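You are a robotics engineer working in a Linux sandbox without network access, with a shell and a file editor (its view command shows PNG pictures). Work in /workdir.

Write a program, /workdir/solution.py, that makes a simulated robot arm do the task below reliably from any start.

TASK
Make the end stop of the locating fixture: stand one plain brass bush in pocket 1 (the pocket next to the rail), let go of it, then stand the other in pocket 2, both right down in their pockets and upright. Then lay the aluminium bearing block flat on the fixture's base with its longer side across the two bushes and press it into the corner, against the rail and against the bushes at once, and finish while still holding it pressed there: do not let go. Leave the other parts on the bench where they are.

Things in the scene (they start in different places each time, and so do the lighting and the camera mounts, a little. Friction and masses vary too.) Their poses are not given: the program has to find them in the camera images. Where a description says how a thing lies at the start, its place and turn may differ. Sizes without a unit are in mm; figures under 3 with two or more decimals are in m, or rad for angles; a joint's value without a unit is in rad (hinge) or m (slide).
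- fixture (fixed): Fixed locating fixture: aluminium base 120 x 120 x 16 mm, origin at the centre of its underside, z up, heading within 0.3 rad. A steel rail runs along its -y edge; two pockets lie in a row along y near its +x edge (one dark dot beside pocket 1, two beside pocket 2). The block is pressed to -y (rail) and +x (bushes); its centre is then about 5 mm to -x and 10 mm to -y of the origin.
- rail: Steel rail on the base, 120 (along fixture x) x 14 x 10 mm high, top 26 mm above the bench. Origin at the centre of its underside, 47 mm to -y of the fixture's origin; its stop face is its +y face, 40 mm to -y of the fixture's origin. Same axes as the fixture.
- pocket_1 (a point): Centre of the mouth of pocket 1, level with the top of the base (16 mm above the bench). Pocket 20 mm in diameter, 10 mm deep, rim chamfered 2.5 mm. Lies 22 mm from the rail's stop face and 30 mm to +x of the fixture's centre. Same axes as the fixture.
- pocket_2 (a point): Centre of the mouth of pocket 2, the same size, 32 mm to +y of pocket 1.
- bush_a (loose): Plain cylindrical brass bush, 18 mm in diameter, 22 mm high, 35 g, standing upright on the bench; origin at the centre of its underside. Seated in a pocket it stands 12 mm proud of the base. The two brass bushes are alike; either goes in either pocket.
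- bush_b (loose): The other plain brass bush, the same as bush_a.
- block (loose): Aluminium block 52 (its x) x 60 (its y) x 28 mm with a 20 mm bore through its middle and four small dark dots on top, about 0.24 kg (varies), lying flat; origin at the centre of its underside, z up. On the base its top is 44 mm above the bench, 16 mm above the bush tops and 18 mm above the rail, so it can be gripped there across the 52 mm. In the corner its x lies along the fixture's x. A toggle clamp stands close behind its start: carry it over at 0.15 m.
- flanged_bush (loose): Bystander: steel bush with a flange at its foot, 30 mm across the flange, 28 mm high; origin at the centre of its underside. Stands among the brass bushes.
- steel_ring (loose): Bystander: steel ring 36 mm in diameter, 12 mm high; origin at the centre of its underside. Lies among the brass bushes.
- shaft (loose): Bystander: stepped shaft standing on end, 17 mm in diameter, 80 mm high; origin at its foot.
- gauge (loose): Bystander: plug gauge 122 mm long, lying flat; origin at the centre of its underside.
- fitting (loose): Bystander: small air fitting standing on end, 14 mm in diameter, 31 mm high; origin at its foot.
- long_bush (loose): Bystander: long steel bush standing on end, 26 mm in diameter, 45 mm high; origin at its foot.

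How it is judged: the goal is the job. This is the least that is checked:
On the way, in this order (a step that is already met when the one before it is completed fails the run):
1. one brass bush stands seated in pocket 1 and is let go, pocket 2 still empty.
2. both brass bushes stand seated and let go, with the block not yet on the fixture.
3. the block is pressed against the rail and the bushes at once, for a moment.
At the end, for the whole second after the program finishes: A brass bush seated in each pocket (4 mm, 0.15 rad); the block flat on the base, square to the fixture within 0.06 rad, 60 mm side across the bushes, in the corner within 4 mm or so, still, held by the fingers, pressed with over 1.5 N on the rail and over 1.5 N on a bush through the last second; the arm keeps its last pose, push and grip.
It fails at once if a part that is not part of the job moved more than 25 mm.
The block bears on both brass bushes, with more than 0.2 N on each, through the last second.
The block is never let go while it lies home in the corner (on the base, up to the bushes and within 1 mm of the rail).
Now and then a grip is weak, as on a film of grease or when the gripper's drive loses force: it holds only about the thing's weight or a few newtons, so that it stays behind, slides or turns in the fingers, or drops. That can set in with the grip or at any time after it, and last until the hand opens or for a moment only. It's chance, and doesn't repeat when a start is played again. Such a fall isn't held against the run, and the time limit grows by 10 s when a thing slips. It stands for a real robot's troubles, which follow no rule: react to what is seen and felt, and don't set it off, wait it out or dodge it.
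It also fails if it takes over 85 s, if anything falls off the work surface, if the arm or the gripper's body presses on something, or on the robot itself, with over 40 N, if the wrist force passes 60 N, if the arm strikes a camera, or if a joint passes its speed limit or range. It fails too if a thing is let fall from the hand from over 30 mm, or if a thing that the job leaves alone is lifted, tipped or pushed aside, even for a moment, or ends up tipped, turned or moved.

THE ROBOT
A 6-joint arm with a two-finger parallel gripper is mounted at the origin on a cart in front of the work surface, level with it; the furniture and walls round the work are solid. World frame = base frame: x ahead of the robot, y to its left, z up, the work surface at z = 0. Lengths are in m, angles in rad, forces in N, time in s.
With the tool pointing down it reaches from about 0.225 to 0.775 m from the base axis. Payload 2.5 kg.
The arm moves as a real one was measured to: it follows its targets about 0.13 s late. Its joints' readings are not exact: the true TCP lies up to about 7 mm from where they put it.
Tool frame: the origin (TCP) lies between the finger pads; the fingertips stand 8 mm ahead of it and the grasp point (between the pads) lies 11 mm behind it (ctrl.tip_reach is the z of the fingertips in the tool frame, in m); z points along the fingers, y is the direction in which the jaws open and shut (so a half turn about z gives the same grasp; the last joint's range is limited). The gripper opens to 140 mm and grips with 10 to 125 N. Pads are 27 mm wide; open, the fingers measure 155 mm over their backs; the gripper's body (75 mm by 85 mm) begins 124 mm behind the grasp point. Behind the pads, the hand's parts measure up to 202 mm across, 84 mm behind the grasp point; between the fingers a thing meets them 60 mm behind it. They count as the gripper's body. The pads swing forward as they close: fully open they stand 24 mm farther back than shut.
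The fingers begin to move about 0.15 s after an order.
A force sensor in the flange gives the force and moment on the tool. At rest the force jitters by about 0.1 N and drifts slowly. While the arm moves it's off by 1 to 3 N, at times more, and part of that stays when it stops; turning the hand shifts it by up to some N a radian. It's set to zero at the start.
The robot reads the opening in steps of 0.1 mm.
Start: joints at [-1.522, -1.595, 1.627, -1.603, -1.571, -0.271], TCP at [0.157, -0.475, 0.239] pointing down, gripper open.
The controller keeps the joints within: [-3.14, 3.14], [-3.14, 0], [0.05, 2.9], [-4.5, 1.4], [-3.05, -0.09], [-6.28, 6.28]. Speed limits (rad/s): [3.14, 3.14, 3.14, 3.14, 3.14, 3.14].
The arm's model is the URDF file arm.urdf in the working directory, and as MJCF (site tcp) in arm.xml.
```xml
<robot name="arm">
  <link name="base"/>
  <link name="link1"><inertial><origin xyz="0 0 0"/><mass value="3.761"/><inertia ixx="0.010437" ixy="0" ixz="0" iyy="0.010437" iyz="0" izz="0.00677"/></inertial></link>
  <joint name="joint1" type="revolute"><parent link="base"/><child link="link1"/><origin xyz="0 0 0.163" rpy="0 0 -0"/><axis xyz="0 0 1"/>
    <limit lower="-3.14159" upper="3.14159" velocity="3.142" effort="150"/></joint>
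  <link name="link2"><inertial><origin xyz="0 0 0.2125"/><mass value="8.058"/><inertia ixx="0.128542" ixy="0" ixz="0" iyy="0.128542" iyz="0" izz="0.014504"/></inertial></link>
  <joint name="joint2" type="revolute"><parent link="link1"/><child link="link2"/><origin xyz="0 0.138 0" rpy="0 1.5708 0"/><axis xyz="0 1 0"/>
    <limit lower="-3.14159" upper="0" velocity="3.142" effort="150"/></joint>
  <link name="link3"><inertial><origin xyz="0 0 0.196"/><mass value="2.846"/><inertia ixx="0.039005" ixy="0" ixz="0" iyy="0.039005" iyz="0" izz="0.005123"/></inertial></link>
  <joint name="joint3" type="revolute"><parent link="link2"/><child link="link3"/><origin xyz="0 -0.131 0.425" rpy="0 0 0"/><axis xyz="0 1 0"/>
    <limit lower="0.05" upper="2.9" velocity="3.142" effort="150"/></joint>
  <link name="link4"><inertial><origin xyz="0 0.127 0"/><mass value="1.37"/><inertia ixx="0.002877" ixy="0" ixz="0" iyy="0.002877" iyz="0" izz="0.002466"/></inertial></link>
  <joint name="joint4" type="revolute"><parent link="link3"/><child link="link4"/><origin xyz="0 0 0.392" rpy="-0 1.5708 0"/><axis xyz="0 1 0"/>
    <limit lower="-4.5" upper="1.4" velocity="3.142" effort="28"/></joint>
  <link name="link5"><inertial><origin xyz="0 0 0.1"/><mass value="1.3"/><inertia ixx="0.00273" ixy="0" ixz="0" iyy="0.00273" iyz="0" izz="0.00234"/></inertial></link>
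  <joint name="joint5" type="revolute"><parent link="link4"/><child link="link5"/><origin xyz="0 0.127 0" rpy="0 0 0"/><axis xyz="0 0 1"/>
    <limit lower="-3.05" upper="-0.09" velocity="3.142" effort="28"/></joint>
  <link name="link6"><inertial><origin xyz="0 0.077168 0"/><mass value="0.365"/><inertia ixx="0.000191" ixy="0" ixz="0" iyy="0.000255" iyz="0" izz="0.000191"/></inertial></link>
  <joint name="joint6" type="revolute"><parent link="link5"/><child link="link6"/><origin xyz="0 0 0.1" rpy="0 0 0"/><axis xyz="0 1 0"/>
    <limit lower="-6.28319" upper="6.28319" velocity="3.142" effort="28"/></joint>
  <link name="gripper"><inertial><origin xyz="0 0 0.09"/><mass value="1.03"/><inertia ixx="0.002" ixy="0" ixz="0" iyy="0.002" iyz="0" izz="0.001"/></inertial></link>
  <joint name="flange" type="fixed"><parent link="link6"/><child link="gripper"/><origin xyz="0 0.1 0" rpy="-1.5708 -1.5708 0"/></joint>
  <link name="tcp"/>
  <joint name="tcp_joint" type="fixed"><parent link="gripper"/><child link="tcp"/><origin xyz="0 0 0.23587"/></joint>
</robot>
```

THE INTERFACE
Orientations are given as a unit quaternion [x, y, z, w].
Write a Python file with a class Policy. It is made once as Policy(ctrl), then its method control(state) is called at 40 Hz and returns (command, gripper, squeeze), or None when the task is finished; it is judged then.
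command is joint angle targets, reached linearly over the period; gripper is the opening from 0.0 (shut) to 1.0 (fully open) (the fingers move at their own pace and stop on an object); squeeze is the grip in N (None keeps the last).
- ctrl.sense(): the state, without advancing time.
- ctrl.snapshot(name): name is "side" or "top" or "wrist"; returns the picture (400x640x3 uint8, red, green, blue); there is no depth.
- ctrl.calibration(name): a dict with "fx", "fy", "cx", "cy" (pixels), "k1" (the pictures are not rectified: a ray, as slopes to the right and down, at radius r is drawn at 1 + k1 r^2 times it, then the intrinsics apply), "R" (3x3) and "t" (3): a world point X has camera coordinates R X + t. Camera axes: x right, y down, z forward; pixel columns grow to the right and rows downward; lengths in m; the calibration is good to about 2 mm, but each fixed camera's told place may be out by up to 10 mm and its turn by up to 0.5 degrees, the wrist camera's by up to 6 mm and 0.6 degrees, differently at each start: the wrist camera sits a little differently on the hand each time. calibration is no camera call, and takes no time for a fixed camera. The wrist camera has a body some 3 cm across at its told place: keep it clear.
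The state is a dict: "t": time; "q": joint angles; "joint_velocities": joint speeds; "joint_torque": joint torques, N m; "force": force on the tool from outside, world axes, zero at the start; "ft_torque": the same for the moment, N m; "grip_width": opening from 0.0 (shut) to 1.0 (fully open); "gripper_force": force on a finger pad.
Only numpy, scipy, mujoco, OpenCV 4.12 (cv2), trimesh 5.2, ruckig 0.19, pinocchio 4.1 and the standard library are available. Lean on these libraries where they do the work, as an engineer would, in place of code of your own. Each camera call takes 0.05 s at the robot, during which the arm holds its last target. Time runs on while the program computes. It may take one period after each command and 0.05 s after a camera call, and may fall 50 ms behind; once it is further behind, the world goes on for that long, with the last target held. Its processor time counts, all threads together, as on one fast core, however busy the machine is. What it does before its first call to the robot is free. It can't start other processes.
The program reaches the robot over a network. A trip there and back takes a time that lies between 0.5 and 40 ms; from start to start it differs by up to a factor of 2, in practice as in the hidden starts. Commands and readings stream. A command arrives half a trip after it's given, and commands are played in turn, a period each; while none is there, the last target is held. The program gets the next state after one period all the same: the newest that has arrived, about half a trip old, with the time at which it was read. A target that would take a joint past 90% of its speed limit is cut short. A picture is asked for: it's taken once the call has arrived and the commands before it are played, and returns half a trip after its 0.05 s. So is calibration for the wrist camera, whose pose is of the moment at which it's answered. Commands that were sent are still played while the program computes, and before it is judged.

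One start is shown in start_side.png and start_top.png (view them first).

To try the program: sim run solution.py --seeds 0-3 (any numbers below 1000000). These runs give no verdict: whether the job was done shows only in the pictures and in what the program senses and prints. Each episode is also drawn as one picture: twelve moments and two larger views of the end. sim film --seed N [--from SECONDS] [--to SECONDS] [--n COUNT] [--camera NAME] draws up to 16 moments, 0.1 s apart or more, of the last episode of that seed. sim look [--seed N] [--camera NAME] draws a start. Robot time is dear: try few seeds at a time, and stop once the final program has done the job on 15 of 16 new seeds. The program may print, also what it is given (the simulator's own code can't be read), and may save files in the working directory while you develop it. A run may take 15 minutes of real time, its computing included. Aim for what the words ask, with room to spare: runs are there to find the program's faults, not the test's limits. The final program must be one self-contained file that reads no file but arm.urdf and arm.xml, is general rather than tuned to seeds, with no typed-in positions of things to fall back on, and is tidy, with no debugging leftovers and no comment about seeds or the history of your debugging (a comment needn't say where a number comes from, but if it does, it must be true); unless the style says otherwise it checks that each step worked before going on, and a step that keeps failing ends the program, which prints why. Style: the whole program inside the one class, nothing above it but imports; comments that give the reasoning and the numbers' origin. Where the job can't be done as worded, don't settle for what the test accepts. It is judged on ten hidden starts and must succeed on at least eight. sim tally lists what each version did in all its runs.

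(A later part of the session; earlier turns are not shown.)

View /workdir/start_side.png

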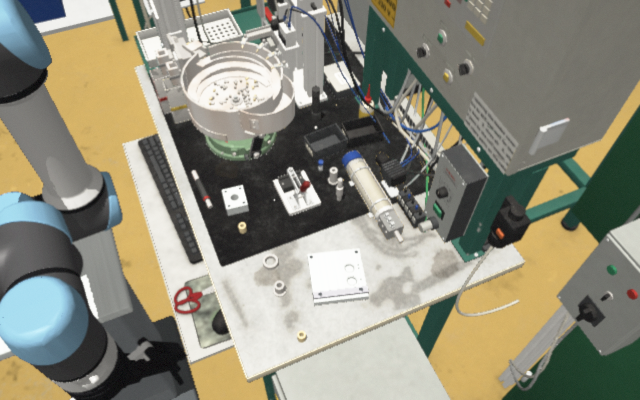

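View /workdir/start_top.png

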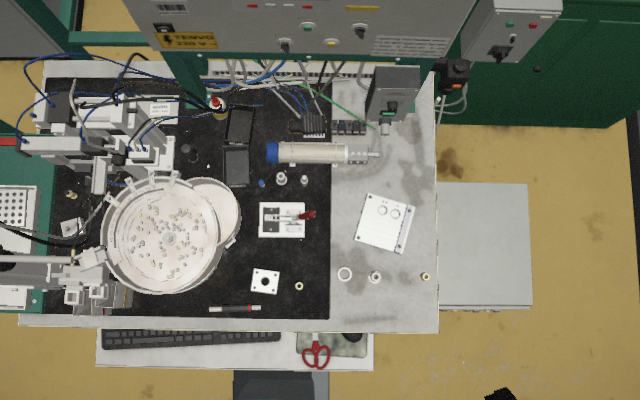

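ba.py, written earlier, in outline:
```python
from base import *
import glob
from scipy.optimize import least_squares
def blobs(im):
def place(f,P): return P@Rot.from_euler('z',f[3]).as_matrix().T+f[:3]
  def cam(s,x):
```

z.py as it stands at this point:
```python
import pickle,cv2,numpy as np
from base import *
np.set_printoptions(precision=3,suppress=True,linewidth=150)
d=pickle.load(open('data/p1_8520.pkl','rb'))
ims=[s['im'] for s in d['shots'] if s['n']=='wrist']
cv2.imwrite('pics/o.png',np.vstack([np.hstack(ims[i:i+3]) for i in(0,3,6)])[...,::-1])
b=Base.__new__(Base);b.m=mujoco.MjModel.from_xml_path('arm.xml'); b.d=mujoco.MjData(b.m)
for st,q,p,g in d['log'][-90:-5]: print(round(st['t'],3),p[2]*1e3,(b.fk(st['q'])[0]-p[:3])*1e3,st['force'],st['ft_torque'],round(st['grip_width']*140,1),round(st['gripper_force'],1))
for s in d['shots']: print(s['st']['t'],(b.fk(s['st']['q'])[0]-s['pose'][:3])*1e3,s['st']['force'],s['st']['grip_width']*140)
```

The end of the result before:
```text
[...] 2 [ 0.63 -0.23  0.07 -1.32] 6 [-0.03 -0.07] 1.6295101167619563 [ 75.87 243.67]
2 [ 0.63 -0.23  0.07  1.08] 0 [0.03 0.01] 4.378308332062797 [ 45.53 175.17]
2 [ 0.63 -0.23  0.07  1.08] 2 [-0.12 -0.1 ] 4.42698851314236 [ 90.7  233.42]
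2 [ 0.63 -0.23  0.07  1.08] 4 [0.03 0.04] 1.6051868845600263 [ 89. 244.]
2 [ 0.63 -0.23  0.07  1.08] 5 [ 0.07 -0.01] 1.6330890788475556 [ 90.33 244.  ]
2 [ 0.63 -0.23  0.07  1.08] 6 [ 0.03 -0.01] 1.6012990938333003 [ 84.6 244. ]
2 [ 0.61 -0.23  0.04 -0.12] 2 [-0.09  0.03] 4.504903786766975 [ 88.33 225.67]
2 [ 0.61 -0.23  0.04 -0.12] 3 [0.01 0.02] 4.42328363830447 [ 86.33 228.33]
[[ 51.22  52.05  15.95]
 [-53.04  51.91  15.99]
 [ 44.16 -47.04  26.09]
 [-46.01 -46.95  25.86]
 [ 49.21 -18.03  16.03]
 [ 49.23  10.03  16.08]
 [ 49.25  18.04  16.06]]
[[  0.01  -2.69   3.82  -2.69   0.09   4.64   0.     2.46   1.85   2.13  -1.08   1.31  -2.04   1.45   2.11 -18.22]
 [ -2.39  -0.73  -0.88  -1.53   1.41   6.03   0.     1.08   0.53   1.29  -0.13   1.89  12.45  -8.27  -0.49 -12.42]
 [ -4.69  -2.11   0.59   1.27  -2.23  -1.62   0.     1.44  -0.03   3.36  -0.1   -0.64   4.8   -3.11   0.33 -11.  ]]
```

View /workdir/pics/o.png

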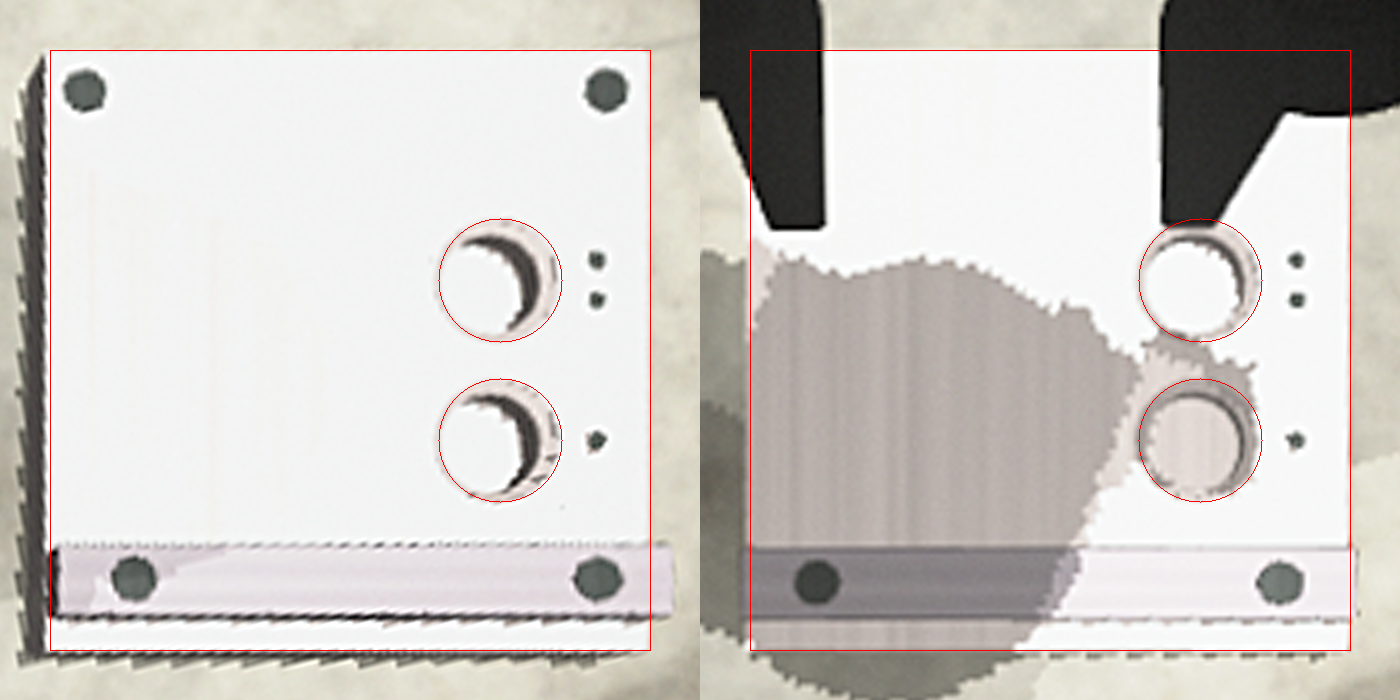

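```bash
cd /workdir; cat > z.py <<'E'
from ba import *
o=[];o2=[]
for fn in sorted(glob.glob('data/p1_*')):
    d=pickle.load(open(fn,'rb')); f,bl,B=b.coarse(d['shots'][0]['im'],d['shots'][0]['cal'])
    s=d['shots'][2]; im=s['im'].astype('f4'); 
    y=(np.minimum(im[...,0],im[...,1])-im[...,2])/(im.max(-1)+20)
    y2=(im[...,0]+im[...,1]-2*im[...,2])/(im[...,0]+im[...,1]+30)
    s3=d['shots'][3]['im']
    o.append(np.hstack([s['im'],np.repeat(np.clip(y2*500,0,255).astype('u1')[...,None],3,2),cv2.resize(s3[140:240,240:400],None,fx=4,fy=4,interpolation=0)]))
    s=d['shots'][4]; K=blobs(s['im']); c=s['cal']; p=b.proj(c,np.r_[bl[1:3],.028]); K=K[np.linalg.norm(K[:,:2]-p,axis=1)<50]
    u=(K[:,:2]-[c['cx'],c['cy']])/c['fx']; r=np.c_[u,np.ones(len(u))]@c['R']; C=-c['R'].T@c['t']; X=C+r*((.028+.003-C[2])/r[:,2:]); print(np.c_[(X-X.mean(0))@Rot.from_euler('z',bl[3]).as_matrix()*1e3,K[:,2:]])
cv2.imwrite('pics/o.png',np.vstack(o)[...,::-1])
print([(round(l[0]['t'],2),round(l[0]['grip_width']*140)) for l in d['log'][:50:3]])
E
python z.py
```

View /workdir/pics/o.png

```text
[[ 18.48 -21.55   0.     3.93 119.5  252.67]
 [-17.95 -21.65   0.     3.93  72.33 236.  ]
 [ -0.21  -2.63   0.     9.09  20.67 110.67]
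 [ 18.06  23.13   0.     3.78  97.77 252.67]
 [-18.37  22.71   0.     3.72  96.67 252.67]]
[[ 17.43 -21.12   0.     3.78  64.47 198.42]
 [-17.8  -20.98   0.     4.1   56.33 196.  ]
 [ -0.34  -2.17   0.     9.52  35.   117.33]
 [ 18.2   22.21   0.     3.95 100.13 252.  ]
 [-17.48  22.07   0.     3.65  95.73 194.58]]
[[ 18.17 -21.37   0.     4.02  80.33 243.67]
 [-17.68 -21.64   0.     3.96  74.83 244.  ]
 [ -0.27  -1.72   0.    10.6   23.   217.67]
 [-18.15  22.27   0.     3.85  45.27 168.  ]
 [ 17.93  22.46   0.     3.86  86.53 230.33]]
[(0.0, 140), (0.29, 140), (0.37, 140), (0.44, 126), (0.52, 107), (0.59, 88), (0.67, 70), (0.74, 51), (0.82, 42), (0.89, 42), (0.97, 42), (1.04, 42), (1.12, 42), (1.19, 42), (1.27, 42), (1.34, 42), (1.42, 42)]
```

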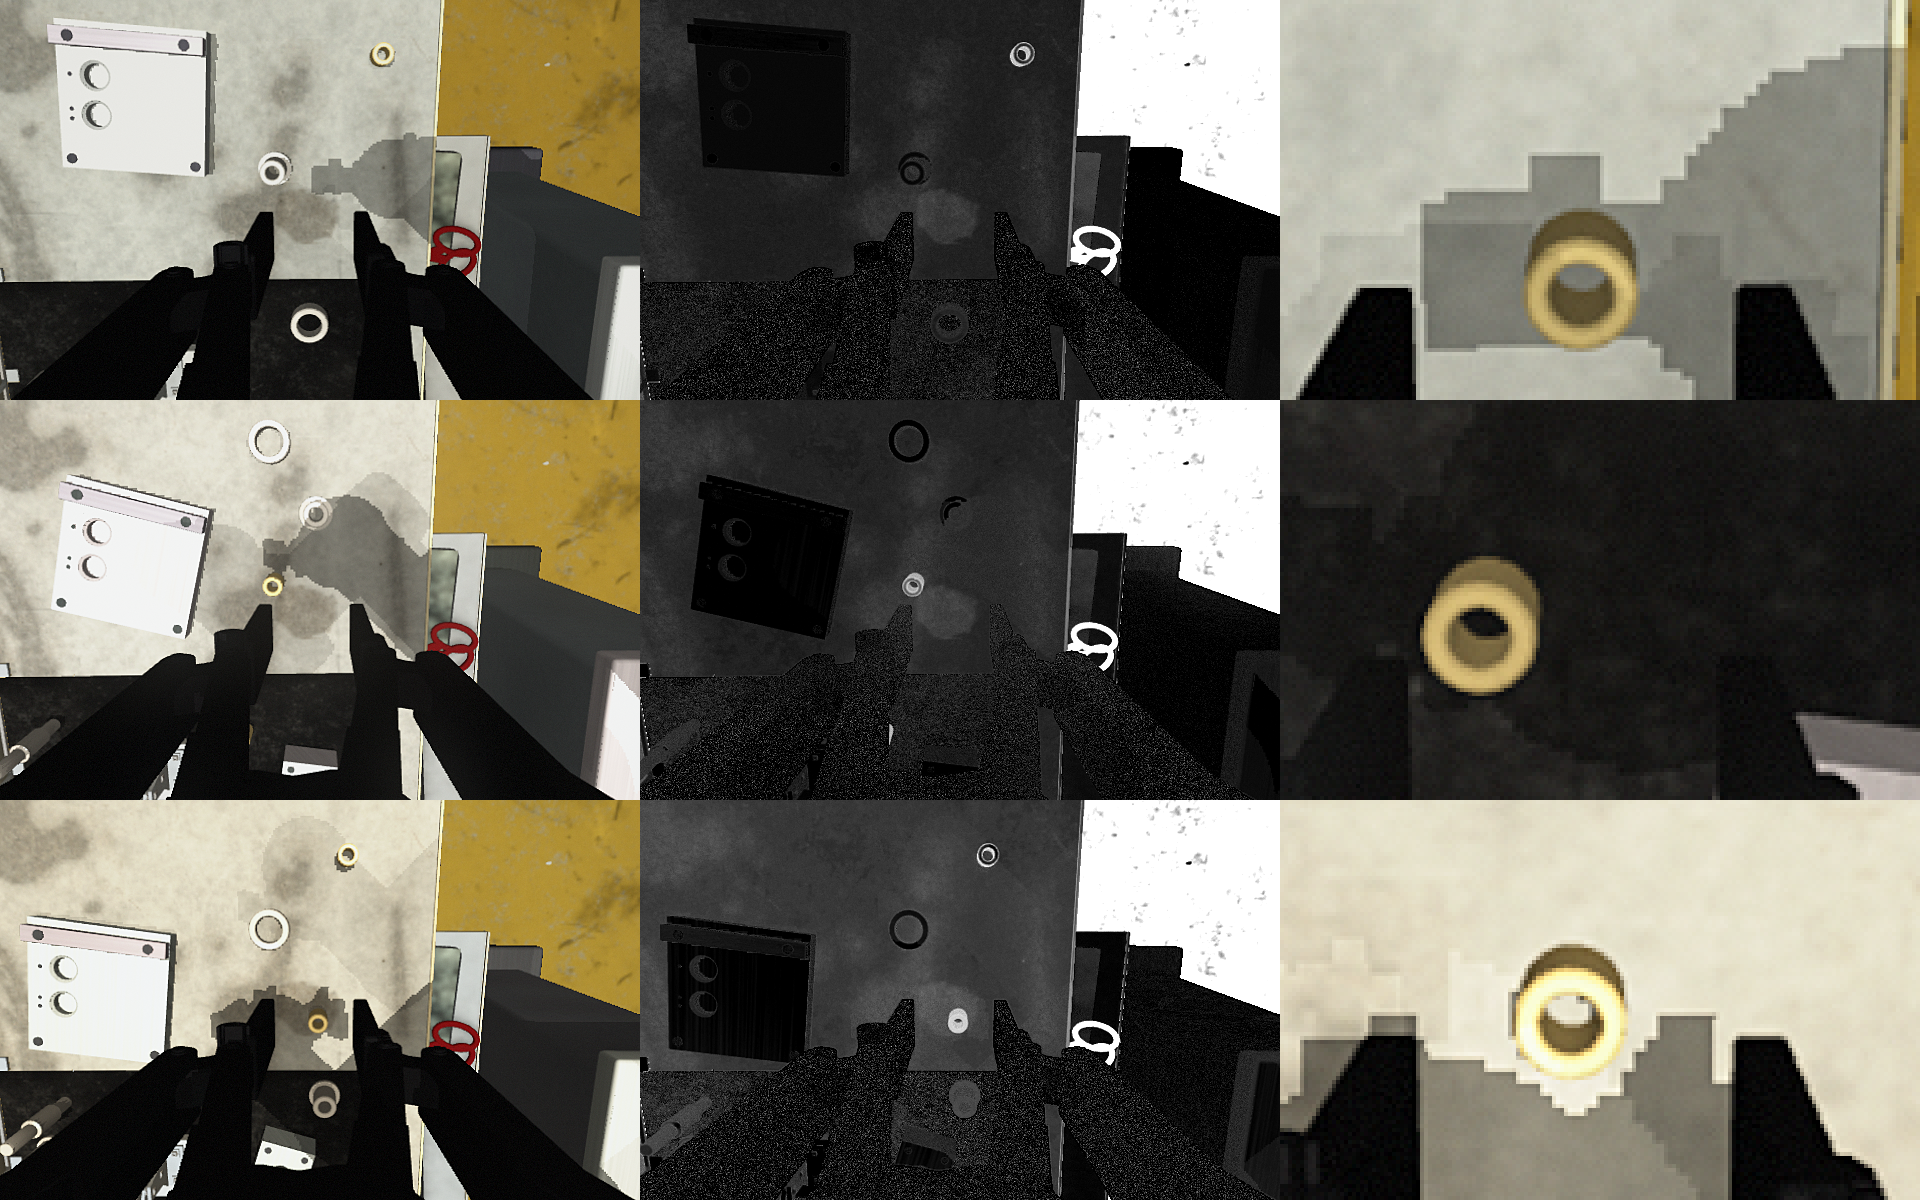

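```bash
cd /workdir; cat > solution.py <<'E'
import cv2
import mujoco
import numpy as np
from ruckig import InputParameter, Ruckig, Synchronization, Trajectory
from scipy.optimize import least_squares
from scipy.spatial.transform import Rotation


class Policy:
    """Seats two brass bushes in the fixture, then holds the block pressed into the corner.

    The top camera only finds the fixture and the block roughly. The pockets leave 1 mm of play
    while the told poses of the arm and the wrist camera are each out by several mm, so both are
    first calibrated on the fixture. Parts are then measured with the wrist camera and every
    contact is made by feel. The job is a generator that yields once per control period.

    A hand pose is [x, y, z, yaw, lean]. At yaw 0 the jaws open along world x and the wrist camera
    is on the -y side; lean turns the hand about the jaws' direction. A part's pose is
    [x, y, z, yaw] of the centre of its underside. Units are m, rad, N and s.
    """

    class Failed(Exception):
        """A step that keeps failing; it ends the program."""

    DT = 0.025
    STROKE = 0.140
    SETTLE = 0.3                    # the arm follows 0.13 s late and is still after twice that
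    TRIES = 4

    # Sizes from the task's description.
    BASE_TOP, BASE_HALF, POCKET_DEPTH = 0.016, 0.060, 0.010
    POCKETS = np.array([[0.030, -0.018, 0.006], [0.030, 0.014, 0.006]])     # their floors
    BUSH_R, BUSH_H = 0.009, 0.022
    BLOCK_W, BLOCK_H = 0.052, 0.028
    # The block's place in the corner, with the bushes pushed 1 mm to the pockets' far walls.
    HOME = np.array([-0.004, -0.010, 0.016])
    # A place on the base well out of the corner, where the block may be let go.
    REST = np.array([-0.016, 0.002, 0.016])

    # Dark round marks as x, y, z, radius, and the bush's bore: measured in wrist pictures.
    FIXTURE_MARKS = 1e-3 * np.array([[52, 52, 16, 4.3], [-52, 52, 16, 4.3], [45, -47, 26, 4.4],
                                     [-45, -47, 26, 4.4], [50, -18, 16, 1.7], [50, 10, 16, 1.7],
                                     [50, 18, 16, 1.7]])
    BLOCK_MARKS = 1e-3 * np.array([[18, 22, 28, 3.4], [-18, 22, 28, 3.4], [18, -22, 28, 3.4],
                                   [-18, -22, 28, 3.4]])
    BORE_R = 0.0053
    # The part of the bench that is searched (least and greatest x, y); the floor beyond is yellow.
    AREA = np.array([[0.335, -0.390], [0.740, 0.110]])

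    # Fingertip heights above a part's underside. They leave 3.5 mm over the base when a bush is
    # seated (10 mm deep) and over the bushes (12 mm proud) when the block lies on the base.
    BUSH_GRIP, BLOCK_GRIP = 0.0135, 0.0155
    BUSH_SQUEEZE, BLOCK_SQUEEZE = 30.0, 80.0
    BUSH_CARRY = 0.040              # underside; the tallest parts on the way are 28 mm high
    BLOCK_CARRY = 0.150             # underside; over the toggle clamp
    TRAVEL = 0.160                  # TCP of the empty hand; the clamp's handle is about 0.13 high
    PRESS = np.array([12.0, 10.0, 3.0])     # on the bushes, the rail and the base

    def __init__(self, ctrl):
        self.ctrl = ctrl
        self.model = mujoco.MjModel.from_xml_path("arm.xml")
        self.data = mujoco.MjData(self.model)
        self.joint_error = np.zeros(6)      # true joint angles less the readings
        self.mount_error = np.zeros(6)      # wrist camera's shift and turn, in the tool frame
        self.bench = 0.0                    # bench height in the calibrated arm's frame
        self.opening, self.squeeze = self.STROKE, self.BUSH_SQUEEZE
        self.state = self.q = self.pose = self.mount = self.lens = self.fixture = None
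        self.program = self.job()

    def control(self, state):
        self.state = state
        try:
            next(self.program)
        except StopIteration:
            return None
        except self.Failed as why:
            print(f"Stopped at {state['t']:.1f} s: {why}")
            return None
        return self.q, self.opening / self.STROKE, self.squeeze

    def note(self, text):
        print(f"{self.state['t']:5.1f} s  {text}")

    # ---------------------------------------------------------------- the job

    def job(self):
        self.q = self.state["q"].copy()
        self.pose = self.pose_at(self.q)
        block = self.find_roughly()
        yield from self.calibrate()
        for pocket in range(2):
            yield from self.fill_pocket(pocket)
        yield from self.locate_block(block)

    def find_roughly(self):
        """Finds the fixture in the top picture, and returns the block's pose in it."""
        self.lens = told = self.ctrl.calibration("wrist")
        p, R = self.tool(self.q)
        self.mount = R.T @ (-told["R"].T @ told["t"] - p), R.T @ told["R"].T
        view = dict(self.ctrl.calibration("top"), image=self.ctrl.snapshot("top"))
        self.fixture = self.search(view, self.FIXTURE_MARKS[:4], self.AREA, np.arange(-0.36, 0.37, 0.02))
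        block = self.search(view, self.BLOCK_MARKS, self.AREA, np.arange(-1.56, 1.57, 0.06))
        if self.fixture is None or block is None:
            raise self.Failed("the top picture does not show both the fixture and the block")
        return block

    def calibrate(self):
        """Three views of the fixture and one touch on its base fix the arm's and camera's errors.

        Turning the hand between views shows where the camera sits beside the tool axis, changing
        the height shows how it is aimed, and the touch shows how far it is above the fingertips.
        """
        x, y, _, yaw = self.fixture
        sightings = []
        for pose in (self.survey_pose(), [x + 0.01, y, 0.14, yaw - 1.4, 0], [x, y + 0.01, 0.07, yaw, 0]):
            view = yield from self.look_from(pose)
            if not sightings:
                self.survey = view
            around = self.fixture[:2] + [[-0.035], [0.035]]
            seen = self.search(view, self.FIXTURE_MARKS[:4], around, yaw + np.arange(-0.04, 0.05, 0.02))
            marks = self.sight(view, self.FIXTURE_MARKS, seen) if seen is not None else ((), ())
            if len(marks[0]) < 3:
                raise self.Failed("the wrist camera does not see the fixture's marks")
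            sightings.append((view["q"], *marks))
        self.opening = 0.0
        self.adjust(sightings)

        # 9 mm covers the 7 mm by which the arm may be out.
        spot = self.place(self.fixture, [-0.010, 0.010, self.BASE_TOP + self.ctrl.tip_reach])
        yield from self.move([*spot[:2], spot[2] + 0.009, self.fixture[3], 0], speed=0.15)
        touched = yield from self.feel_down(0.020)
        if touched is None:
            raise self.Failed("the fingertips did not find the fixture's base")
        yield from self.rise(0.06)
        self.adjust(sightings, touched)

    def adjust(self, sightings, touched=None):
        """Fits mount error, joint errors and the fixture's pose to the marks seen and the touch."""
        # Spreads expected from the description; 3 mrad a joint makes a few mm at the TCP.
        spread = np.r_[[0.004] * 3, [0.007] * 3, [0.003] * 6]

        def misfit(x):
            self.mount_error, self.joint_error, self.fixture = x[:6], x[6:12], x[12:]
            terms = [x[:12] / spread, [x[14] / 0.002]]
            for q, marks, pixels in sightings:      # marks are found to about 0.15 pixel
                terms.append((self.project(self.camera(q), self.place(x[12:], marks)) - pixels).ravel() / 0.15)
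            if touched is not None:
                tips = self.tool(touched)[0][2] - self.ctrl.tip_reach
                terms.append([(tips - x[14] - self.BASE_TOP) / 0.0001])
            return np.concatenate(terms)

        start = np.r_[self.mount_error, self.joint_error, self.fixture]
        fit = least_squares(misfit, start, x_scale=0.001, method="lm", ftol=1e-4)
        error = np.sqrt(np.mean(misfit(fit.x) ** 2))
        if error > 5:
            raise self.Failed("the views of the fixture do not agree")
        self.bench = self.fixture[2]
        self.pose = self.pose_at(self.q)

    def survey_pose(self):
        """High over the robot's side of the fixture, the picture's long side along the bench."""
        return [self.fixture[0] - 0.09, self.AREA[:, 1].mean() - 0.08, 0.25, -np.pi / 2, 0]

    # ---------------------------------------------------------------- bushes

    def fill_pocket(self, pocket):
        for _ in range(self.TRIES):
            bush = yield from self.find_bush(pocket)
            if (yield from self.pick_bush(*bush)) and (yield from self.insert_bush(pocket)):
                self.note(f"a bush is seated in pocket {pocket + 1}")
                return
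            self.survey = None
        raise self.Failed(f"could not seat a bush in pocket {pocket + 1}")

    def find_bush(self, pocket):
        """Measures a loose bush from close by; returns its foot and the yaw to grip it with."""
        for _ in range(2):
            if self.survey is None:
                yield from self.rise(self.TRAVEL)
                self.opening = self.STROKE
                self.survey = yield from self.look_from(self.survey_pose())
            view = dict(self.survey, **self.camera(self.survey["q"]))
            spots = [s for s in self.brass(view, self.AREA)
                     if not any(np.hypot(*(s - u)) < 0.015 for u in self.__dict__.get("used", []))]
            for spot in spots[:3]:
                self.opening = 0.036
                yaw = self.fixture[3]
                above = np.r_[spot + self.turn(yaw)[:2, 1] * 0.01, 0.075, yaw, 0]
                close = yield from self.look_from(above)
                top = self.ring(close, np.r_[spot, self.bench + self.BUSH_H], 0.012)
                if top is not None:
                    self.used = self.__dict__.get("used", []) + [spot]
                    return top - [0, 0, self.BUSH_H], yaw
            self.survey = None
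        raise self.Failed("no loose brass bush can be seen")

    def pick_bush(self, foot, yaw):
        grip = np.r_[foot + [0, 0, self.BUSH_GRIP + self.reach(2 * self.BUSH_R)], yaw, 0]
        yield from self.move(grip + [0, 0, 0.020, 0, 0])
        yield from self.move(grip, speed=0.06)
        if not (yield from self.close(2 * self.BUSH_R, self.BUSH_SQUEEZE)):
            self.note("the fingers did not close on the bush")
            return False
        yield from self.move(grip + [0, 0, self.BUSH_CARRY, 0, 0], speed=0.15)
        return self.holds(2 * self.BUSH_R)

    def insert_bush(self, pocket):
        hang = self.BUSH_GRIP + self.reach(2 * self.BUSH_R)      # TCP over the bush's foot
        floor = self.place(self.fixture, self.POCKETS[pocket])
        seat = np.r_[floor + [0, 0, hang], self.fixture[3], 0]
        yield from self.move(np.r_[seat[:2], self.pose[2], seat[3:]], speed=0.2, accel=0.8)
        view = yield from self.look_from(seat + [0, 0, 0.026, 0, 0], speed=0.1)
        top = self.ring(view, self.pose[:3] + [0, 0, self.BUSH_H - hang], 0.006)
        if top is None or not self.holds(2 * self.BUSH_R):
            self.note("the bush is no longer in the hand")
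            return False
        self.note(f"in hand {1e3 * (top - self.pose[:3]) @ self.turn(seat[3])}")
        seat[:2] += self.pose[:2] - top[:2]
        yield from self.move(seat + [0, 0, self.POCKET_DEPTH + 0.002, 0, 0], speed=0.08)
        touched = yield from self.feel_down(self.POCKET_DEPTH + 0.006)
        if touched is not None:
            self.note(f"seat {1e3 * (self.tool(touched)[0] - seat[:3])}")
        yield from self.release(0.030)
        view = yield from self.look_from(seat + [0, 0, 0.045, 0, 0], speed=0.15)
        top = self.ring(view, floor + [0, 0, self.BUSH_H], 0.006)
        if top is not None:
            self.note(f"seated {1e3 * (top - floor) @ self.turn(seat[3])}")
        return top is not None

    # ---------------------------------------------------------------- block

    def locate_block(self, block):
        yield from self.rise(self.TRAVEL)
        self.opening = 0.085
        view = yield from self.look_from([*block[:2], self.TRAVEL, block[3], 0])
        block = self.search(view, self.BLOCK_MARKS, block[:2] + [[-0.035], [0.035]],
                            block[3] + np.arange(-0.12, 0.13, 0.03), self.bench)
        block = self.measure(view, self.BLOCK_MARKS, block)
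        hang = self.BLOCK_GRIP + self.reach(self.BLOCK_W)
        grip = np.r_[block[:3] + [0, 0, hang], block[3], 0]
        self.opening = self.BLOCK_W + 0.014
        view = yield from self.look_from(grip + [0, 0, 0.03, 0, 0])
        self.note(f"block {block} {self.measure(view, self.BLOCK_MARKS, block, True)}")
        yield from self.move(grip, speed=0.08)
        if not (yield from self.close(self.BLOCK_W, self.BLOCK_SQUEEZE)):
            raise self.Failed("block not gripped")
        yield from self.move(grip + [0, 0, self.BLOCK_CARRY, 0, 0], speed=0.3, accel=1.0)
        rest = np.r_[self.place(self.fixture, self.REST + [0, 0, hang]), self.fixture[3], 0]
        yield from self.move(np.r_[rest[:2], self.pose[2], rest[3:]], speed=0.35, accel=1.0)
        view = yield from self.look_from(rest + [0, 0, 0.02, 0, 0], speed=0.3, accel=1.0)
        held = self.measure(view, self.BLOCK_MARKS, self.pose[:4] - [0, 0, hang, 0], True)
        if held is None:
            raise self.Failed("block lost")
        offset = held - self.pose[:4]
        self.note(f"held {1e3 * offset[:3] @ self.turn(rest[3])} {offset[3]} hang {hang}")
        home = np.r_[self.place(self.fixture, self.HOME + [-0.0045, 0.002, 0]), self.fixture[3]] - offset
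        home[2] = rest[2]
        yield from self.move(np.r_[home + [0, 0, 0.003, 0], 0], speed=0.08)
        yield from self.press(offset)

    def press(self, offset):
        zero = yield from self.rest_wrench()
        axes = self.turn(self.fixture[3])

        def regulate(target, seconds, dyaw=0):
            for k in range(round(seconds / self.DT)):
                w = self.wrench() - zero
                f = w[:3] @ axes
                v = np.nan_to_num(np.clip((f - target) * [0.0003, 0.0003, 0.0005], -0.004, 0.004))
                self.command(self.pose + np.r_[axes @ v, dyaw, 0] * self.DT)
                if k % 4 == 0:
                    p = self.pose_at(self.state["q"])
                    self.note(f"{f} {w[3:] @ axes} at {1e3 * (p[:3] + offset[:3] - self.fixture[:3]) @ axes} "
                              f"{1e3 * (p[3] + offset[3] - self.fixture[3]):.1f} {self.state['gripper_force']:.1f} {self.state['grip_width'] * 140:.1f}")
                yield

        yield from regulate([np.nan, np.nan, 3], 2.5)
        yield from regulate([-12, np.nan, 3], 2.5)
        self.note("wiggle")
        yield from regulate([-12, np.nan, 3], 1, 0.02)
        yield from regulate([-12, np.nan, 3], 2, -0.02)
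        yield from regulate([-12, np.nan, 3], 1, 0.02)
        self.note("rail")
        yield from regulate([-12, 10, 3], 3)
        self.note("hold")
        yield from regulate([np.nan] * 3, 1.5)
        self.snap()

    # ---------------------------------------------------------------- seeing

    def camera(self, q):
        """The wrist camera's calibration at joint readings q, with the fitted errors taken out."""
        p, R = self.tool(q)
        position = p + R @ (self.mount[0] + self.mount_error[:3])
        axes = R @ cv2.Rodrigues(self.mount_error[3:])[0] @ self.mount[1]
        return dict(self.lens, R=axes.T, t=-axes.T @ position)

    def snap(self):
        image = self.ctrl.snapshot("wrist")
        q = self.ctrl.sense()["q"]
        return dict(self.camera(q), image=image, q=q)

    def look_from(self, pose, **limits):
        yield from self.move(pose, **limits)
        yield from self.wait(self.SETTLE)
        return self.snap()

    @staticmethod
    def project(view, points):
        local = points @ view["R"].T + view["t"]
        slopes = local[..., :2] / local[..., 2:]
        slopes = slopes * (1 + view["k1"] * (slopes ** 2).sum(-1, keepdims=True))
        return slopes * [view["fx"], view["fy"]] + [view["cx"], view["cy"]]

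    def sample(self, view, points):
        """The picture's colours at a 2-D array of world points."""
        pixels = self.project(view, points).astype(np.float32)
        return cv2.remap(view["image"], pixels, None, cv2.INTER_CUBIC).astype(np.float32)

    def plan_view(self, view, box, z, step):
        """The picture redrawn on the level plane z, rows along x; and each cell's world point."""
        xs, ys = np.arange(*box[:, 0], step), np.arange(*box[:, 1], step)
        points = np.stack(np.broadcast_arrays(xs[:, None], ys[None, :], z), -1)
        return self.sample(view, points), points

    def search(self, view, marks, box, yaws, z=0.0):
        """Rough pose, within box, of the part that carries these dark marks; None if not there."""
        step, border = 0.002, 45        # the border, in cells, holds the farthest mark
        darkness = {}
        for height in set(marks[:, 2]):
            plan, points = self.plan_view(view, box + step * border * np.array([[-1], [1]]), z + height, step)
            grey = plan.mean(-1)
            dips = cv2.morphologyEx(grey, cv2.MORPH_BLACKHAT, cv2.getStructuringElement(cv2.MORPH_ELLIPSE, (7, 7)))
            darkness[height] = cv2.GaussianBlur(dips, (0, 0), 1) - cv2.GaussianBlur(dips, (0, 0), 2.5)
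        points = points[border:-border, border:-border]
        rows, cols = points.shape[:2]
        best, pose = 6.0, None          # grey levels; real parts score 15 and more
        for yaw in yaws:
            cells = marks[:, :3] @ self.turn(yaw).T / step + border
            each = np.array([cv2.getRectSubPix(darkness[h], (cols, rows), (c[1] + (cols - 1) / 2, c[0] + (rows - 1) / 2))
                             for c, h in zip(cells, marks[:, 2])])
            score = each.min(0) + 0.3 * each.mean(0)
            if score.max() > best:
                best = score.max()
                pose = np.r_[points.reshape(-1, 3)[score.argmax(), :2], z, yaw]
        return pose

    def circle(self, view, centre, radius, span):
        """Centre of a dark level disc, from its edge within span of where it is expected; or None."""
        angles = np.linspace(0, 2 * np.pi, 32, endpoint=False)
        rays = np.c_[np.cos(angles), np.sin(angles), 0 * angles]
        terms = np.c_[rays[:, :2], np.ones(len(rays))]
        for width in (span, min(span, 0.0012)):
            radii = np.linspace(max(radius - width, 0), radius + width, 25)
            grey = self.sample(view, centre + rays[:, None] * radii[:, None]).mean(-1)
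            rise = np.diff(np.log(grey + 60), axis=1).clip(0)       # log: alike in light and shade
            weight = (rise - 0.5 * rise.max(1, keepdims=True)).clip(0) + 1e-9
            edge = weight @ (radii[1:] + radii[:-1]) / 2 / weight.sum(1)
            good = clear = rise.sum(1) > 0.2
            for limit in (0.0008, 0.0004, 0.0004):
                if good.sum() < 20:
                    return None
                fit = np.linalg.lstsq(terms[good], edge[good], rcond=None)[0]
                good = clear & (np.abs(terms @ fit - edge) < limit)
            centre = centre + [fit[0], fit[1], 0]
        return centre if good.sum() >= 24 and abs(fit[2] - radius) < 0.0006 else None

    def sight(self, view, marks, pose):
        """Those of a part's marks that show near their places at this pose, and their pixels."""
        found = [self.circle(view, centre, radius, 0.0025)
                 for centre, radius in zip(self.place(pose, marks[:, :3]), marks[:, 3])]
        seen = [k for k, centre in enumerate(found) if centre is not None]
        return marks[seen, :3], np.array([self.project(view, found[k]) for k in seen])

    def measure(self, view, marks, pose, free_height=False):
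        """Refines a part's pose on its marks; None if fewer than three show or they do not fit."""
        marks, pixels = self.sight(view, marks, pose)
        if len(marks) < 3:
            return None
        free = np.array([1, 1, free_height, 1])
        fit = least_squares(lambda d: (self.project(view, self.place(pose + d * free, marks)) - pixels).ravel(),
                            np.zeros(4), x_scale=0.001, method="lm")
        return pose + fit.x * free if np.abs(fit.fun).max() < 1.0 else None

    def brass(self, view, box):
        """Places of bush-sized yellow patches, the clearest first."""
        step = 0.0015
        plan, points = self.plan_view(view, box, self.bench + self.BUSH_H / 2, step)
        # Lack of blue as a share of brightness: alike in light and shade, and low for red things.
        yellow = (plan[..., :2].min(-1) - plan[..., 2]) / (plan.max(-1) + 30)
        distance = step * np.hypot(*np.mgrid[-13:14, -13:14])
        inner, outer = distance < 0.010, (distance > 0.015) & (distance < 0.019)
        inside, around = (cv2.filter2D(yellow, -1, k / k.sum()) for k in (inner, outer))
        score = inside - around - 2 * (around - 0.15).clip(0)
        spots = []
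        while score.max() > 0.05 and len(spots) < 6:
            spots.append(points.reshape(-1, 3)[score.argmax(), :2])
            score[np.linalg.norm(points[..., :2] - spots[-1], axis=-1) < 0.018] = 0
            self.dbg = self.__dict__.get("dbg", [])
        return spots

    def ring(self, view, top, span):
        """Centre of an upright bush's top face within span of the given point; or None."""
        step, half = 0.00025, 42
        plan, points = self.plan_view(view, top[:2] + (span + half * step) * np.array([[-1], [1]]), top[2], step)
        plan = cv2.GaussianBlur(np.log(plan + 40), (0, 0), 1.2)
        gx, gy = np.gradient(plan, axis=(0, 1))
        # Edge directions, each edge counting about the same however strong it is.
        xx, xy, yy = (gx * gx).sum(-1), (gx * gy).sum(-1), (gy * gy).sum(-1)
        norm = np.sqrt(xx + yy + 1e-9) * (np.sqrt(xx + yy) + 0.05)
        u, v = np.mgrid[-half:half + 1, -half:half + 1] * step
        r, angle = np.hypot(u, v), np.arctan2(v, u)
        rims = sum(np.exp(-0.5 * ((r - radius) / 0.0003) ** 2) for radius in (self.BUSH_R, self.BORE_R))
        rims /= rims.sum()
        score = (cv2.filter2D((xx - yy) / norm, -1, rims * np.cos(2 * angle))
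                 + cv2.filter2D(2 * xy / norm, -1, rims * np.sin(2 * angle)))[half:-half, half:-half]
        self.note(f"ring {score.max():.2f}")
        return points[half:-half, half:-half].reshape(-1, 3)[score.argmax()] if score.max() > 0.3 else None

    # ---------------------------------------------------------------- moving and feeling

    @staticmethod
    def turn(yaw):
        c, s = np.cos(yaw), np.sin(yaw)
        return np.array([[c, -s, 0], [s, c, 0], [0, 0, 1]])

    def place(self, pose, points):
        """World positions of points given in a part's frame."""
        return points @ self.turn(pose[3]).T + pose[:3]

    def tool(self, q):
        """The TCP's position and axes at joint readings q."""
        self.data.qpos[:] = q + self.joint_error
        mujoco.mj_kinematics(self.model, self.data)
        return self.data.site_xpos[0].copy(), self.data.site_xmat[0].reshape(3, 3).copy()

    def hand_axes(self, yaw, lean):
        down = np.array([[0, -1, 0], [-1, 0, 0], [0, 0, -1]])
        return Rotation.from_euler("ZX", [yaw, lean]).as_matrix() @ down

    def pose_at(self, q):
        p, R = self.tool(q)
        return np.r_[p, np.arctan2(-R[1, 1], -R[0, 1]), np.arctan2(-R[2, 0], -R[2, 2])]

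    def reach(self, opening):
        """How far the fingertips stand ahead of the TCP. They swing on an arc, 24 mm back when
        fully open; taking the links as 100 mm long puts its start 0.049 rad before the crest."""
        return self.ctrl.tip_reach - 0.1 * (1 - np.sqrt(1 - (opening / 0.2 - 0.049) ** 2))

    def command(self, pose):
        """Sets the joint targets for a hand pose: Newton steps from the last targets."""
        self.pose = np.array(pose, float)
        axes, q, jacobian = self.hand_axes(*self.pose[3:]), self.q.copy(), np.zeros((6, 6))
        for _ in range(8):
            p, R = self.tool(q)
            error = np.r_[self.pose[:3] - p, Rotation.from_matrix(axes @ R.T).as_rotvec()]
            if np.abs(error).max() < 1e-6:
                self.q = q
                return
            mujoco.mj_comPos(self.model, self.data)
            mujoco.mj_jacSite(self.model, self.data, jacobian[:3], jacobian[3:], 0)
            q += np.linalg.solve(jacobian, error)
        raise self.Failed("a pose is out of the arm's reach")

    def move(self, goal, speed=0.5, accel=1.8):
        """Straight, jerk-limited move from rest to rest."""
        plan, path = InputParameter(5), Trajectory(5)
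        plan.current_position, plan.target_position = list(self.pose), list(goal)
        plan.max_velocity = [speed] * 3 + [1.6, 1.0]
        plan.max_acceleration = [accel] * 3 + [6.0, 3.0]
        plan.max_jerk = [12 * accel] * 3 + [60.0, 30.0]
        plan.synchronization = Synchronization.Phase
        Ruckig(5).calculate(plan, path)
        for k in range(int(np.ceil(path.duration / self.DT))):
            self.command(path.at_time(min((k + 1) * self.DT, path.duration))[0])
            yield

    def rise(self, z):
        if self.pose[2] < z:
            yield from self.move(np.r_[self.pose[:2], z, self.pose[3:]])

    def wait(self, seconds):
        for _ in range(round(seconds / self.DT)):
            yield

    def wrench(self):
        return np.r_[self.state["force"], self.state["ft_torque"]]

    def rest_wrench(self):
        """The sensor's reading with the arm at rest; its zero shifts with every move."""
        yield from self.wait(self.SETTLE - 0.05)
        readings = []
        for _ in range(5):
            yield
            readings.append(self.wrench())
        return np.mean(readings, axis=0)

    def feel_down(self, depth):
        """Lowers the hand until it meets something; returns the joint readings there, or None.

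        The arm gives about 14 N/mm and lags 0.15 s, so 10 mm/s keeps the touch under 20 N.
        """
        zero = yield from self.rest_wrench()
        end = self.pose[2] - depth
        while self.pose[2] > end:
            self.command(self.pose - [0, 0, 0.010 * self.DT, 0, 0])
            yield
            if (self.wrench() - zero)[2] > 3.5:
                touched = self.state["q"].copy()
                self.command(np.r_[self.pose[:2], self.tool(touched)[0][2], self.pose[3:]])
                yield from self.wait(0.1)
                return touched
        return None

    def width(self):
        return self.state["grip_width"] * self.STROKE

    def holds(self, size):
        return abs(self.width() - size) < 0.003

    def close(self, size, squeeze):
        """Shuts the fingers; tells whether they stopped on something of this size."""
        yield from self.wait(0.1)
        self.opening, self.squeeze = 0.0, squeeze
        yield from self.wait(0.55)
        return self.holds(size)

    def release(self, opening):
        self.opening = opening
        yield from self.wait(0.35)
E
cat > dbg.py <<'E'

import pickle
_P=Policy
class Policy(_P):
    def __init__(s,c):
        super().__init__(c); s.log=[]; s.shots=[]; np.set_printoptions(precision=2,suppress=True,linewidth=170)
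    def snap(s):
        v=super().snap(); s.shots.append(dict(v,time=s.state['t'],pose=s.pose.copy(),fixture=s.fixture.copy())); return v
    def adjust(s,a,t=None):
        super().adjust(a,t)
        if t is not None: print('cal',[len(x[1]) for x in a],s.mount_error*1e3,s.joint_error*1e3,s.fixture*1e3,'rms %.2f'%np.sqrt(np.mean(np.concatenate([(s.project(s.camera(q),s.place(s.fixture,m))-p).ravel() for q,m,p in a])**2)))
    def control(s,st):
        try: r=super().control(st)
        except Exception:
            import traceback; print(traceback.format_exc()); r=None
        s.log.append((st,s.pose.copy(),s.opening))
        if r is None:
            k=abs(s.ctrl.calibration('top')['t'][0])*1e5; print('key %d'%k)
            pickle.dump(dict(log=s.log,shots=s.shots,cal=(s.mount,s.mount_error,s.joint_error,s.lens,s.fixture)),open('data/r_%d.pkl'%k,'wb'))
        return r
E
cat > sheet.py <<'E'
import sys,pickle,cv2,numpy as np
d=pickle.load(open('data/r_%s.pkl'%sys.argv[1],'rb')); o=[]
a,b=(float(sys.argv[2]),float(sys.argv[3])) if len(sys.argv)>2 else (0,999)
for s in d['shots']:
    if a<=s['time']<=b:
        im=s['image'].copy(); cv2.putText(im,'%.1f'%s['time'],(5,20),0,.7,(255,0,0),2); o.append(im)
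while len(o)%3: o.append(o[0]*0)
cv2.imwrite('pics/o.png',np.vstack([np.hstack(o[i:i+3]) for i in range(0,len(o),3)])[...,::-1])
E
cat solution.py dbg.py > dev.py; sim run dev.py --seeds 5
```

```text
seed 5: ran (50.95 s, 0.08 s of it while the program computed)
  peaks (forces smoothed over 0.04 s; joint_speed as a share of its limit): {'wrist_N': 31.04, 'joint_speed': 0.76}
  printed:
    cal [4, 7, 7] [-4.66 -3.   -2.4  -2.01 -2.56 -0.07] [-0.    4.47  2.7   1.16 -0.26 -0.11] [ 633.23 -230.47    0.5  -132.88] rms 0.06
      7.8 s  ring 0.63
      9.3 s  the fingers did not close on the bush
     13.2 s  ring 0.16
     14.2 s  ring 0.58
     15.7 s  the fingers did not close on the bush
     19.6 s  ring 0.16
     20.4 s  ring 0.10
     21.2 s  ring 0.42
     25.3 s  ring 0.40
     25.3 s  in hand [0.74 0.1  0.58]
     26.4 s  seat [ 0.01 -0.01 10.56]
     27.4 s  ring 0.37
     27.4 s  seated [ 1.12  2.92 22.  ]
     27.4 s  a bush is seated in pocket 1
     28.6 s  ring 0.16
     29.4 s  ring 0.10
     30.6 s  ring 0.13
     34.5 s  ring 0.16
     35.6 s  ring 0.41
     37.1 s  the fingers did not close on the bush
     41.0 s  ring 0.16
     41.9 s  ring 0.11
     43.1 s  ring 0.14
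     46.9 s  ring 0.16
     48.3 s  ring 0.13
     49.5 s  ring 0.11
    Stopped at 49.5 s: no loose brass bush can be seen
    key 8520
seed 5 drawn, picture: /workdir/pics/film_12_5.png
1 run
```

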